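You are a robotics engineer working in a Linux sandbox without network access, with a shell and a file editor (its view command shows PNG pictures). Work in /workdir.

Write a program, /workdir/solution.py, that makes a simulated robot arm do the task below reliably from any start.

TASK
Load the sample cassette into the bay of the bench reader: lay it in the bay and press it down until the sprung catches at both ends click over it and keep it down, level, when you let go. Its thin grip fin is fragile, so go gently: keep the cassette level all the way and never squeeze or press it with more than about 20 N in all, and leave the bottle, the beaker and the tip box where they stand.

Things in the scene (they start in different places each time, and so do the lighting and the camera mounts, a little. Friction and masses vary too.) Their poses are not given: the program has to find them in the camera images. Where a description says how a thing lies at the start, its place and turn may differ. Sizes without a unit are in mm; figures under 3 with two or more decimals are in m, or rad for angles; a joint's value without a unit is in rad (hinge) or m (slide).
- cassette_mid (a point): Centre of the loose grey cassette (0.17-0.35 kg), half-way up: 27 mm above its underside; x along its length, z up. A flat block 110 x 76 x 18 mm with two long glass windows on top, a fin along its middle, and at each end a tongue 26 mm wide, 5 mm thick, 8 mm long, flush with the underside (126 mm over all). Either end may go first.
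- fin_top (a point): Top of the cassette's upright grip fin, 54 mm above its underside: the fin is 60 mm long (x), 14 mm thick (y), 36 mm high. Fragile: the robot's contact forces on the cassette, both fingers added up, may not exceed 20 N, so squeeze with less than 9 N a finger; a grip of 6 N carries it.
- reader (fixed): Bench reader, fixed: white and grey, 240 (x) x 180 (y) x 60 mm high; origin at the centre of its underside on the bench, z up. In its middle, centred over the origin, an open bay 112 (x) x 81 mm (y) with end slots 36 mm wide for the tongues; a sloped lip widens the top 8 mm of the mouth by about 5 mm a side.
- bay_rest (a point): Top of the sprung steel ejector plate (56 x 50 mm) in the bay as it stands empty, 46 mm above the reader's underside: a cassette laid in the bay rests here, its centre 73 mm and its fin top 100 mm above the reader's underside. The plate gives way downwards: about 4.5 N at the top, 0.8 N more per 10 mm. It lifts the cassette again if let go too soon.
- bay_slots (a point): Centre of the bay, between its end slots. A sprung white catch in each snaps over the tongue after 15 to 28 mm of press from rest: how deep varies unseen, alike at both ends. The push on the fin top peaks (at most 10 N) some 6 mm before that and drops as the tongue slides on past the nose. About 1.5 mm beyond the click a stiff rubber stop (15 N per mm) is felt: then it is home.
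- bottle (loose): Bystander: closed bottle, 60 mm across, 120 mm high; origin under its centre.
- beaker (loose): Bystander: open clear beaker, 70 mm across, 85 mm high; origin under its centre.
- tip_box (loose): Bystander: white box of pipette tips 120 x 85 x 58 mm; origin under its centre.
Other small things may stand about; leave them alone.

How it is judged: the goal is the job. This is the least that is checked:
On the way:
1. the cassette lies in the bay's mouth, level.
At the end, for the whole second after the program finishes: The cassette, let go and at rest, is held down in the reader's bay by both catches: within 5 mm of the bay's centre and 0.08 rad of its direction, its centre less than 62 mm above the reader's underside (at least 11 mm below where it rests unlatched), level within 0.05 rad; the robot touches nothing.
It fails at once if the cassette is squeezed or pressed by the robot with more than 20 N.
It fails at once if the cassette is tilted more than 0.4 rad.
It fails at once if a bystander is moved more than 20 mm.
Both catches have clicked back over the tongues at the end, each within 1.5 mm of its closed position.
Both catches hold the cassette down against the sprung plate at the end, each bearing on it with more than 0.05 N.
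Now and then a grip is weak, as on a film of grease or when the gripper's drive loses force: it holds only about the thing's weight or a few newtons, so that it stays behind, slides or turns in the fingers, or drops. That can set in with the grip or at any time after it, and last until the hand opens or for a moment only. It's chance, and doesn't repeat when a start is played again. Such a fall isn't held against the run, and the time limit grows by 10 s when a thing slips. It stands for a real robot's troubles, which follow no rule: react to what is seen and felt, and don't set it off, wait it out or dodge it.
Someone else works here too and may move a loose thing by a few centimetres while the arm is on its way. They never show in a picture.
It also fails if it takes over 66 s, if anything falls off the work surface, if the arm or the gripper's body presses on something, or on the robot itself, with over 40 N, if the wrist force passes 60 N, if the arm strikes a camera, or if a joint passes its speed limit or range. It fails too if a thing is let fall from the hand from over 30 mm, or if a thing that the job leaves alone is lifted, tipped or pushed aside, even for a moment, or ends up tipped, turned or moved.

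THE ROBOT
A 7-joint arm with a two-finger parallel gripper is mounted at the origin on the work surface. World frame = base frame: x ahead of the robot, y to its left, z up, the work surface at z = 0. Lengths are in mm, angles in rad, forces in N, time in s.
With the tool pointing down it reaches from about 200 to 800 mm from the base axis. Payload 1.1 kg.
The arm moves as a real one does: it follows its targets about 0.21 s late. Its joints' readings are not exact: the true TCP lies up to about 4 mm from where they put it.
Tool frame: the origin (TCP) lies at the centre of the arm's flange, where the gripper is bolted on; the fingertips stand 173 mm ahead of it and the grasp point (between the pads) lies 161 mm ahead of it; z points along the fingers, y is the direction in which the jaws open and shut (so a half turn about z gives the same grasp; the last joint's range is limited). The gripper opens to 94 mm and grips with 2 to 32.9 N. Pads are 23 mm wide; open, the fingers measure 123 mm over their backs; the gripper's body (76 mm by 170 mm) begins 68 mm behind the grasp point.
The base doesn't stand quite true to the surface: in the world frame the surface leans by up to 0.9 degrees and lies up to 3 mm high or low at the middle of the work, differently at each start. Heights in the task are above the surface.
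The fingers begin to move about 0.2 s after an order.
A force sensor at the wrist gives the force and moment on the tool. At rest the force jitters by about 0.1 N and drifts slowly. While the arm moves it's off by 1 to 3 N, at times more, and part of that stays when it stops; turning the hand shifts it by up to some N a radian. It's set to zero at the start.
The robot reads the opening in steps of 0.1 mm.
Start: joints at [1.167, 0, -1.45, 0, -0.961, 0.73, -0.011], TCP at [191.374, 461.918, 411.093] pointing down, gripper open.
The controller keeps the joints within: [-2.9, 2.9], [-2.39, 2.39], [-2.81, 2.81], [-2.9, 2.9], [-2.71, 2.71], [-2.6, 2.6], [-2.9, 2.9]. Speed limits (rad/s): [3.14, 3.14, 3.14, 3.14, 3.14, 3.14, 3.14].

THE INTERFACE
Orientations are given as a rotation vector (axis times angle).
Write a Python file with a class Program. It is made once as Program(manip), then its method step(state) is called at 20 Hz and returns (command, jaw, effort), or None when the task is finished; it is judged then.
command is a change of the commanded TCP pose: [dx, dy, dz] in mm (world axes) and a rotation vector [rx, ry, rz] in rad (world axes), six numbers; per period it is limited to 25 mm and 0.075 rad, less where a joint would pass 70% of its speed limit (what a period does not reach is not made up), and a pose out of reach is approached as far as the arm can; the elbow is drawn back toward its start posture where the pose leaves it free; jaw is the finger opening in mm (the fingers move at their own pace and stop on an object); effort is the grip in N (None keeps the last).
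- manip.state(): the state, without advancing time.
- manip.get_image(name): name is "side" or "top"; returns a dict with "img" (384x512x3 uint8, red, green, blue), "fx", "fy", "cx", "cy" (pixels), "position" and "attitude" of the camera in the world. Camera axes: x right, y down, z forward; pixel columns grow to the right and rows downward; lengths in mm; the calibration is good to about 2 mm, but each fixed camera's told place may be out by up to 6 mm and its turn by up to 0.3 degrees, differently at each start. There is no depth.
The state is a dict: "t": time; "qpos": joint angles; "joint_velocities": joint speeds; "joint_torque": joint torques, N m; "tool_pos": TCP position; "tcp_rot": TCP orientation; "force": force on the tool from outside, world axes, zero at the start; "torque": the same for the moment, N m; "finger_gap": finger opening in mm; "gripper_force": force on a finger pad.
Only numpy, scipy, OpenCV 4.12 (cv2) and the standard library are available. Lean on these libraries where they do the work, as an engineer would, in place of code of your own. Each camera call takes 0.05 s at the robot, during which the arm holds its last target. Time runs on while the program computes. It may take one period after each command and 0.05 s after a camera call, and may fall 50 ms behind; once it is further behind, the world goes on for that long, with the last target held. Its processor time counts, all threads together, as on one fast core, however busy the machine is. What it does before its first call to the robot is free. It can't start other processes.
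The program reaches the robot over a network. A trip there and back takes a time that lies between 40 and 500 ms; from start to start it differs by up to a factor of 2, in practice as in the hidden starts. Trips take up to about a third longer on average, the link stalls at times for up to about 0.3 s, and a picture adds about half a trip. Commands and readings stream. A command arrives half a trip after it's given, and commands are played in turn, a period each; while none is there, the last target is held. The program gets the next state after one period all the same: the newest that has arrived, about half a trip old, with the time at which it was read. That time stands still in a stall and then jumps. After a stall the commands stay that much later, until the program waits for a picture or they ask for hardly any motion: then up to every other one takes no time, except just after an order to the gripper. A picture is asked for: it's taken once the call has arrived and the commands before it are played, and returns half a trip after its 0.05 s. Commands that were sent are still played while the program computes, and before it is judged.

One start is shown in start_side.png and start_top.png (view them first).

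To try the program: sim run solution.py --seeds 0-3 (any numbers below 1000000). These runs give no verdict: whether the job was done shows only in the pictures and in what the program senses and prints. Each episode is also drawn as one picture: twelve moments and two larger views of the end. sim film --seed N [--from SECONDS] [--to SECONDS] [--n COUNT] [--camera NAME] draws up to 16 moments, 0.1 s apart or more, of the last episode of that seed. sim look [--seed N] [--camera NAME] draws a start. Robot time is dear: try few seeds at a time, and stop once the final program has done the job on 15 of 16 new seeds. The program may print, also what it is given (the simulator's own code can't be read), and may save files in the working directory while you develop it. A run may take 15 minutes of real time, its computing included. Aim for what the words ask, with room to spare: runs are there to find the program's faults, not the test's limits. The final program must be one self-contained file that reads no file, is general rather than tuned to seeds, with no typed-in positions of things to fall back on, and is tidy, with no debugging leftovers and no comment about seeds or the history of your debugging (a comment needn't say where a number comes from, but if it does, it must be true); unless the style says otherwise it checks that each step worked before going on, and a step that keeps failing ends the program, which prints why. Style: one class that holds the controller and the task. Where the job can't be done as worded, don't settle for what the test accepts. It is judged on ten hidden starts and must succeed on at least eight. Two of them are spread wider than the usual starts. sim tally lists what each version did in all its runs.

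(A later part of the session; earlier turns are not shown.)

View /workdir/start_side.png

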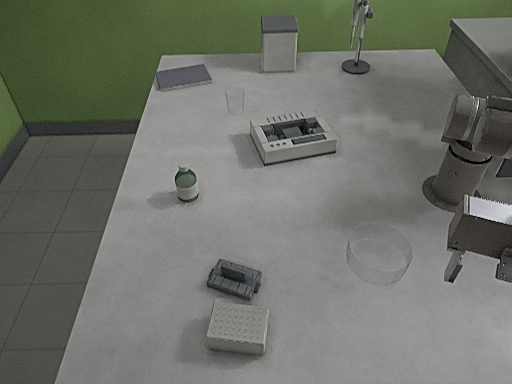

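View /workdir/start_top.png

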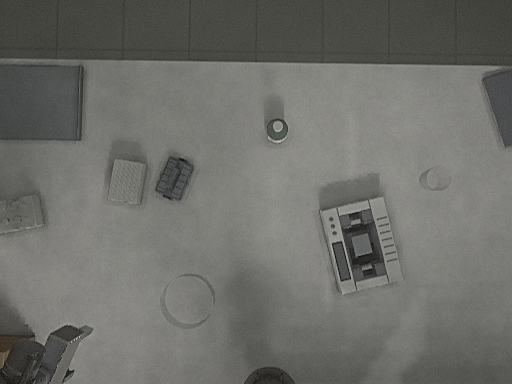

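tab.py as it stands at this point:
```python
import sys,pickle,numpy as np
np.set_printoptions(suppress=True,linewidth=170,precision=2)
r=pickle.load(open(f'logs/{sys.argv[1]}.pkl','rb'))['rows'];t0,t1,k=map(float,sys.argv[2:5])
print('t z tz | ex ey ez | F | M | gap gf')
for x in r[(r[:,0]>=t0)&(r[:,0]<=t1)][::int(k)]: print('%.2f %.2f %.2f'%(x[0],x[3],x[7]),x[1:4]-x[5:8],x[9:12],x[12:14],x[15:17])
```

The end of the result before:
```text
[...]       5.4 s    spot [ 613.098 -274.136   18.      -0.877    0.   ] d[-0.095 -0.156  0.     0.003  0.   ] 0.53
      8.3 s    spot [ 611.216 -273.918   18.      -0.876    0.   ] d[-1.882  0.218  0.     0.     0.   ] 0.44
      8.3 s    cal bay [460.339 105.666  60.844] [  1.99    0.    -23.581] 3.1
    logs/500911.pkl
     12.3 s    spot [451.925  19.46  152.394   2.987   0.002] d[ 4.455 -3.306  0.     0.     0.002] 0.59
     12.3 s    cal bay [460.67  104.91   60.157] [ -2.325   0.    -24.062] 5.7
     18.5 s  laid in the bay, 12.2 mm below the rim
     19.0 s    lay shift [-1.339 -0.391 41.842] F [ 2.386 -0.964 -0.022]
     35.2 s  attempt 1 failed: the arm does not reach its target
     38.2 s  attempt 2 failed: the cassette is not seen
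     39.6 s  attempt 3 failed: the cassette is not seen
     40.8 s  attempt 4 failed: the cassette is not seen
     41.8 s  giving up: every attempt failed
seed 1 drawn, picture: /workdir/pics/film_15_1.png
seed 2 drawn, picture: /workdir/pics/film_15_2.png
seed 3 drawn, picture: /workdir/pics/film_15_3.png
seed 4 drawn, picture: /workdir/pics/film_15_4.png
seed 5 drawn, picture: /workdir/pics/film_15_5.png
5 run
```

```bash
cd /workdir; python3 show.py 500911,498479 12 37; python3 tab.py 500911 29 35.5 3;  python3 tab.py 498479 30 34 3
```

View /workdir/b.png

```text
t z tz | ex ey ez | F | M | gap gf
29.02 94.51 92.20 [0.35 0.14 2.31] [2.   0.39 4.8 ] [ 0.16 -0.09] [0.53 2.38]
29.17 93.58 91.60 [0.29 0.12 1.98] [2.19 0.12 3.22] [ 0.17 -0.2 ] [0.53 1.55]
29.32 93.02 91.00 [0.27 0.12 2.02] [2.68 0.16 3.34] [ 0.15 -0.21] [0.53 1.57]
29.47 92.57 90.40 [0.3  0.1  2.17] [2.58 0.05 2.92] [ 0.15 -0.21] [0.53 1.59]
29.62 92.01 89.80 [0.28 0.11 2.21] [2.52 0.06 3.49] [ 0.15 -0.21] [0.53 1.61]
29.77 91.44 89.20 [0.3  0.11 2.24] [2.26 0.13 3.01] [ 0.14 -0.2 ] [0.53 1.63]
29.92 90.83 88.60 [0.27 0.11 2.23] [2.44 0.11 3.61] [ 0.15 -0.21] [0.53 1.66]
30.07 90.24 88.00 [0.28 0.11 2.24] [ 2.6  -0.05  3.69] [ 0.15 -0.21] [0.53 1.68]
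30.22 89.64 87.40 [0.27 0.11 2.24] [2.49 0.18 3.73] [ 0.15 -0.23] [0.53 1.7 ]
30.37 89.01 86.80 [0.27 0.11 2.21] [2.59 0.65 3.59] [ 0.16 -0.23] [0.53 1.68]
30.52 88.44 86.20 [0.27 0.11 2.24] [2.67 0.35 3.6 ] [ 0.16 -0.23] [0.53 1.77]
30.67 87.65 85.60 [0.04 0.03 2.05] [ 3.27 -0.11  3.32] [ 0.05 -0.32] [0.53 1.5 ]
30.81 87.13 85.00 [0.07 0.03 2.13] [ 3.09 -0.2   3.43] [ 0.05 -0.25] [0.53 1.54]
30.97 86.55 84.40 [0.09 0.05 2.15] [ 2.76 -0.25  3.55] [ 0.07 -0.25] [0.53 1.83]
31.12 86.46 83.80 [0.14 0.07 2.66] [ 1.82 -0.25  5.82] [ 0.05 -0.08] [0.53 2.97]
31.27 86.31 83.37 [0.14 0.06 2.94] [ 1.28 -0.62  7.56] [0.02 0.05] [0.53 3.78]
31.42 86.18 83.22 [0.17 0.06 2.96] [ 0.87 -0.42  9.03] [0.01 0.14] [0.53 4.59]
31.57 86.09 83.07 [0.19 0.07 3.02] [ 0.33 -0.66 10.46] [-0.    0.25] [0.53 5.17]
31.72 85.89 83.78 [0.2  0.07 2.1 ] [-0.13 -0.62 12.98] [-0.01  0.34] [0.53 6.4 ]
31.87 85.91 87.00 [ 0.21  0.08 -1.09] [-0.34 -0.7  12.84] [-0.02  0.36] [0.53 6.42]
32.02 85.90 90.21 [ 0.21  0.09 -4.31] [-0.36 -0.6  12.97] [-0.03  0.36] [0.53 6.42]
32.17 85.90 90.97 [ 0.21  0.07 -5.07] [-0.49 -0.88 12.92] [-0.03  0.36] [0.53 6.42]
32.32 85.95 90.97 [ 0.11  0.05 -5.02] [ 2.6  -0.09 11.92] [ 0.1 -0.2] [0.53 5.98]
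32.47 85.98 90.97 [ 0.07  0.05 -5.  ] [ 3.87  0.25 11.76] [ 0.14 -0.45] [0.53 5.81]
32.62 85.98 90.97 [ 0.05  0.04 -4.99] [ 4.19  0.29 11.63] [ 0.16 -0.53] [0.53 5.77]
32.77 85.99 90.97 [ 0.06  0.03 -4.98] [ 4.39 -0.   11.57] [ 0.17 -0.55] [0.53 5.76]
32.92 85.99 90.97 [ 0.04  0.03 -4.98] [ 4.54  0.22 11.7 ] [ 0.16 -0.55] [0.53 5.75]
33.07 86.00 90.97 [ 0.06  0.04 -4.97] [ 4.5   0.15 11.62] [ 0.17 -0.55] [0.53 5.75]
33.22 85.98 90.97 [ 0.04  0.04 -4.99] [ 4.48  0.14 11.67] [ 0.16 -0.55] [0.53 5.75]
33.37 85.99 90.97 [ 0.05  0.02 -4.98] [ 4.63  0.13 11.42] [ 0.16 -0.56] [0.53 5.75]
33.51 85.98 90.97 [ 0.05  0.03 -4.99] [ 4.4   0.11 11.6 ] [ 0.16 -0.56] [0.53 5.75]
33.67 85.99 90.97 [ 0.04  0.05 -4.99] [ 4.42  0.03 11.49] [ 0.16 -0.55] [0.53 5.75]
33.81 85.99 90.97 [ 0.04  0.04 -4.99] [ 4.24  0.13 11.56] [ 0.16 -0.55] [0.53 5.75]
33.94 85.98 90.97 [ 0.04  0.04 -4.99] [ 4.45  0.2  11.75] [ 0.16 -0.56] [0.53 5.75]
34.12 85.98 90.97 [ 0.04  0.04 -4.99] [ 4.2   0.35 11.73] [ 0.16 -0.55] [0.53 5.75]
34.27 85.97 90.97 [ 0.03  0.03 -5.  ] [ 4.41  0.3  11.45] [ 0.17 -0.56] [0.53 5.75]
34.42 85.99 90.97 [ 0.06  0.04 -4.98] [ 4.43  0.23 11.61] [ 0.16 -0.55] [0.53 5.75]
34.57 85.97 90.97 [ 0.04  0.05 -5.  ] [ 4.52  0.21 11.57] [ 0.17 -0.56] [0.53 5.75]
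34.72 85.98 90.97 [ 0.05  0.04 -4.99] [ 4.3   0.41 11.55] [ 0.17 -0.55] [0.53 5.75]
34.87 85.99 90.97 [ 0.05  0.05 -4.99] [ 4.26  0.04 11.48] [ 0.16 -0.56] [0.53 5.75]
35.02 85.99 90.97 [ 0.05  0.05 -4.99] [ 4.42  0.31 11.48] [ 0.17 -0.55] [0.53 5.75]
35.17 85.96 90.97 [ 0.02  0.03 -5.01] [ 4.49  0.21 11.55] [ 0.17 -0.55] [0.53 5.75]
35.32 85.98 90.97 [ 0.03  0.04 -4.99] [ 4.19  0.39 11.57] [ 0.17 -0.55] [0.53 5.75]
35.47 85.99 90.97 [ 0.04  0.01 -4.99] [ 4.48 -0.05 11.57] [ 0.04 -0.54] [0.74 5.34]
t z tz | ex ey ez | F | M | gap gf
30.02 87.79 85.50 [0.28 0.7  2.29] [-1.59 -2.27  3.59] [-0.23 -0.09] [0.53 1.65]
30.17 87.19 84.90 [0.32 0.78 2.29] [-1.73 -1.76  3.84] [-0.2  -0.02] [0.53 1.7 ]
30.32 86.60 84.30 [0.29 0.8  2.31] [-1.08 -1.89  3.39] [-0.21 -0.06] [0.53 1.71]
30.47 85.97 83.70 [0.32 0.79 2.27] [-1.4  -1.96  3.54] [-0.19 -0.05] [0.53 1.7 ]
30.62 85.41 83.10 [0.34 0.79 2.32] [-1.62 -1.72  3.47] [-0.19 -0.04] [0.53 1.73]
30.63 85.33 82.50 [0.33 0.78 2.83] [-1.9  -1.75  3.58] [-0.18 -0.03] [0.53 1.74]
30.91 84.13 82.20 [0.14 0.86 1.93] [-0.93 -1.23  3.01] [-0.05 -0.12] [0.53 1.49]
31.06 84.06 81.60 [0.21 0.85 2.47] [-1.46 -0.97  3.1 ] [-0.02  0.02] [0.53 1.51]
31.22 83.43 81.00 [0.21 0.86 2.44] [-1.58 -1.    3.04] [-0.01 -0.  ] [0.53 1.52]
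31.36 83.08 80.40 [0.21 0.85 2.69] [-1.98 -0.78  5.75] [0.02 0.1 ] [0.53 2.79]
31.52 83.07 80.10 [0.23 0.84 2.98] [-2.41 -0.68  5.84] [0.04 0.2 ] [0.53 2.86]
31.67 82.87 79.95 [0.25 0.84 2.92] [-2.5  -0.62  8.56] [0.05 0.23] [0.53 4.15]
31.82 82.80 79.80 [0.27 0.84 3.  ] [-3.23 -0.35  9.29] [0.08 0.36] [0.53 4.51]
31.97 82.78 79.65 [0.26 0.84 3.13] [-3.77 -0.06  9.61] [0.08 0.38] [0.53 4.68]
32.12 82.76 79.50 [0.27 0.85 3.26] [-3.73 -0.11  9.78] [0.09 0.4 ] [0.53 4.82]
32.27 82.74 79.35 [0.28 0.84 3.39] [-3.53 -0.31 10.03] [0.09 0.41] [0.53 4.96]
32.41 82.70 79.20 [0.27 0.85 3.5 ] [-3.97 -0.2  10.54] [0.1  0.45] [0.53 5.1 ]
32.57 82.69 79.05 [0.31 0.82 3.65] [-3.89  0.04 10.8 ] [0.1  0.47] [0.53 5.31]
32.72 82.41 79.67 [0.29 0.85 2.73] [-4.34  0.07 14.04] [0.12 0.52] [0.53 6.91]
32.87 82.41 82.66 [ 0.29  0.84 -0.25] [-4.36  0.   14.19] [0.12 0.53] [0.53 6.97]
33.02 82.40 86.06 [ 0.3   0.85 -3.66] [-4.5   0.1  14.36] [0.11 0.53] [0.53 6.97]
33.16 82.42 87.53 [ 0.31  0.83 -5.11] [-4.31 -0.15 14.29] [0.11 0.53] [0.53 6.97]
33.32 82.45 87.53 [ 0.19  0.85 -5.09] [-1.53 -0.37 13.28] [-0.   -0.02] [0.53 6.58]
33.47 82.47 87.53 [ 0.15  0.87 -5.07] [ 0.15 -0.95 13.16] [-0.07 -0.31] [0.53 6.39]
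33.62 82.53 87.53 [ 0.16  0.87 -5.01] [ 0.15 -0.99 12.55] [-0.08 -0.35] [0.53 6.14]
33.77 82.63 87.53 [ 0.15  0.87 -4.9 ] [ 0.29 -0.76 11.27] [-0.08 -0.33] [0.53 5.44]
33.92 82.65 87.53 [ 0.14  0.86 -4.88] [ 0.09 -1.12 11.11] [-0.08 -0.34] [0.53 5.43]
```

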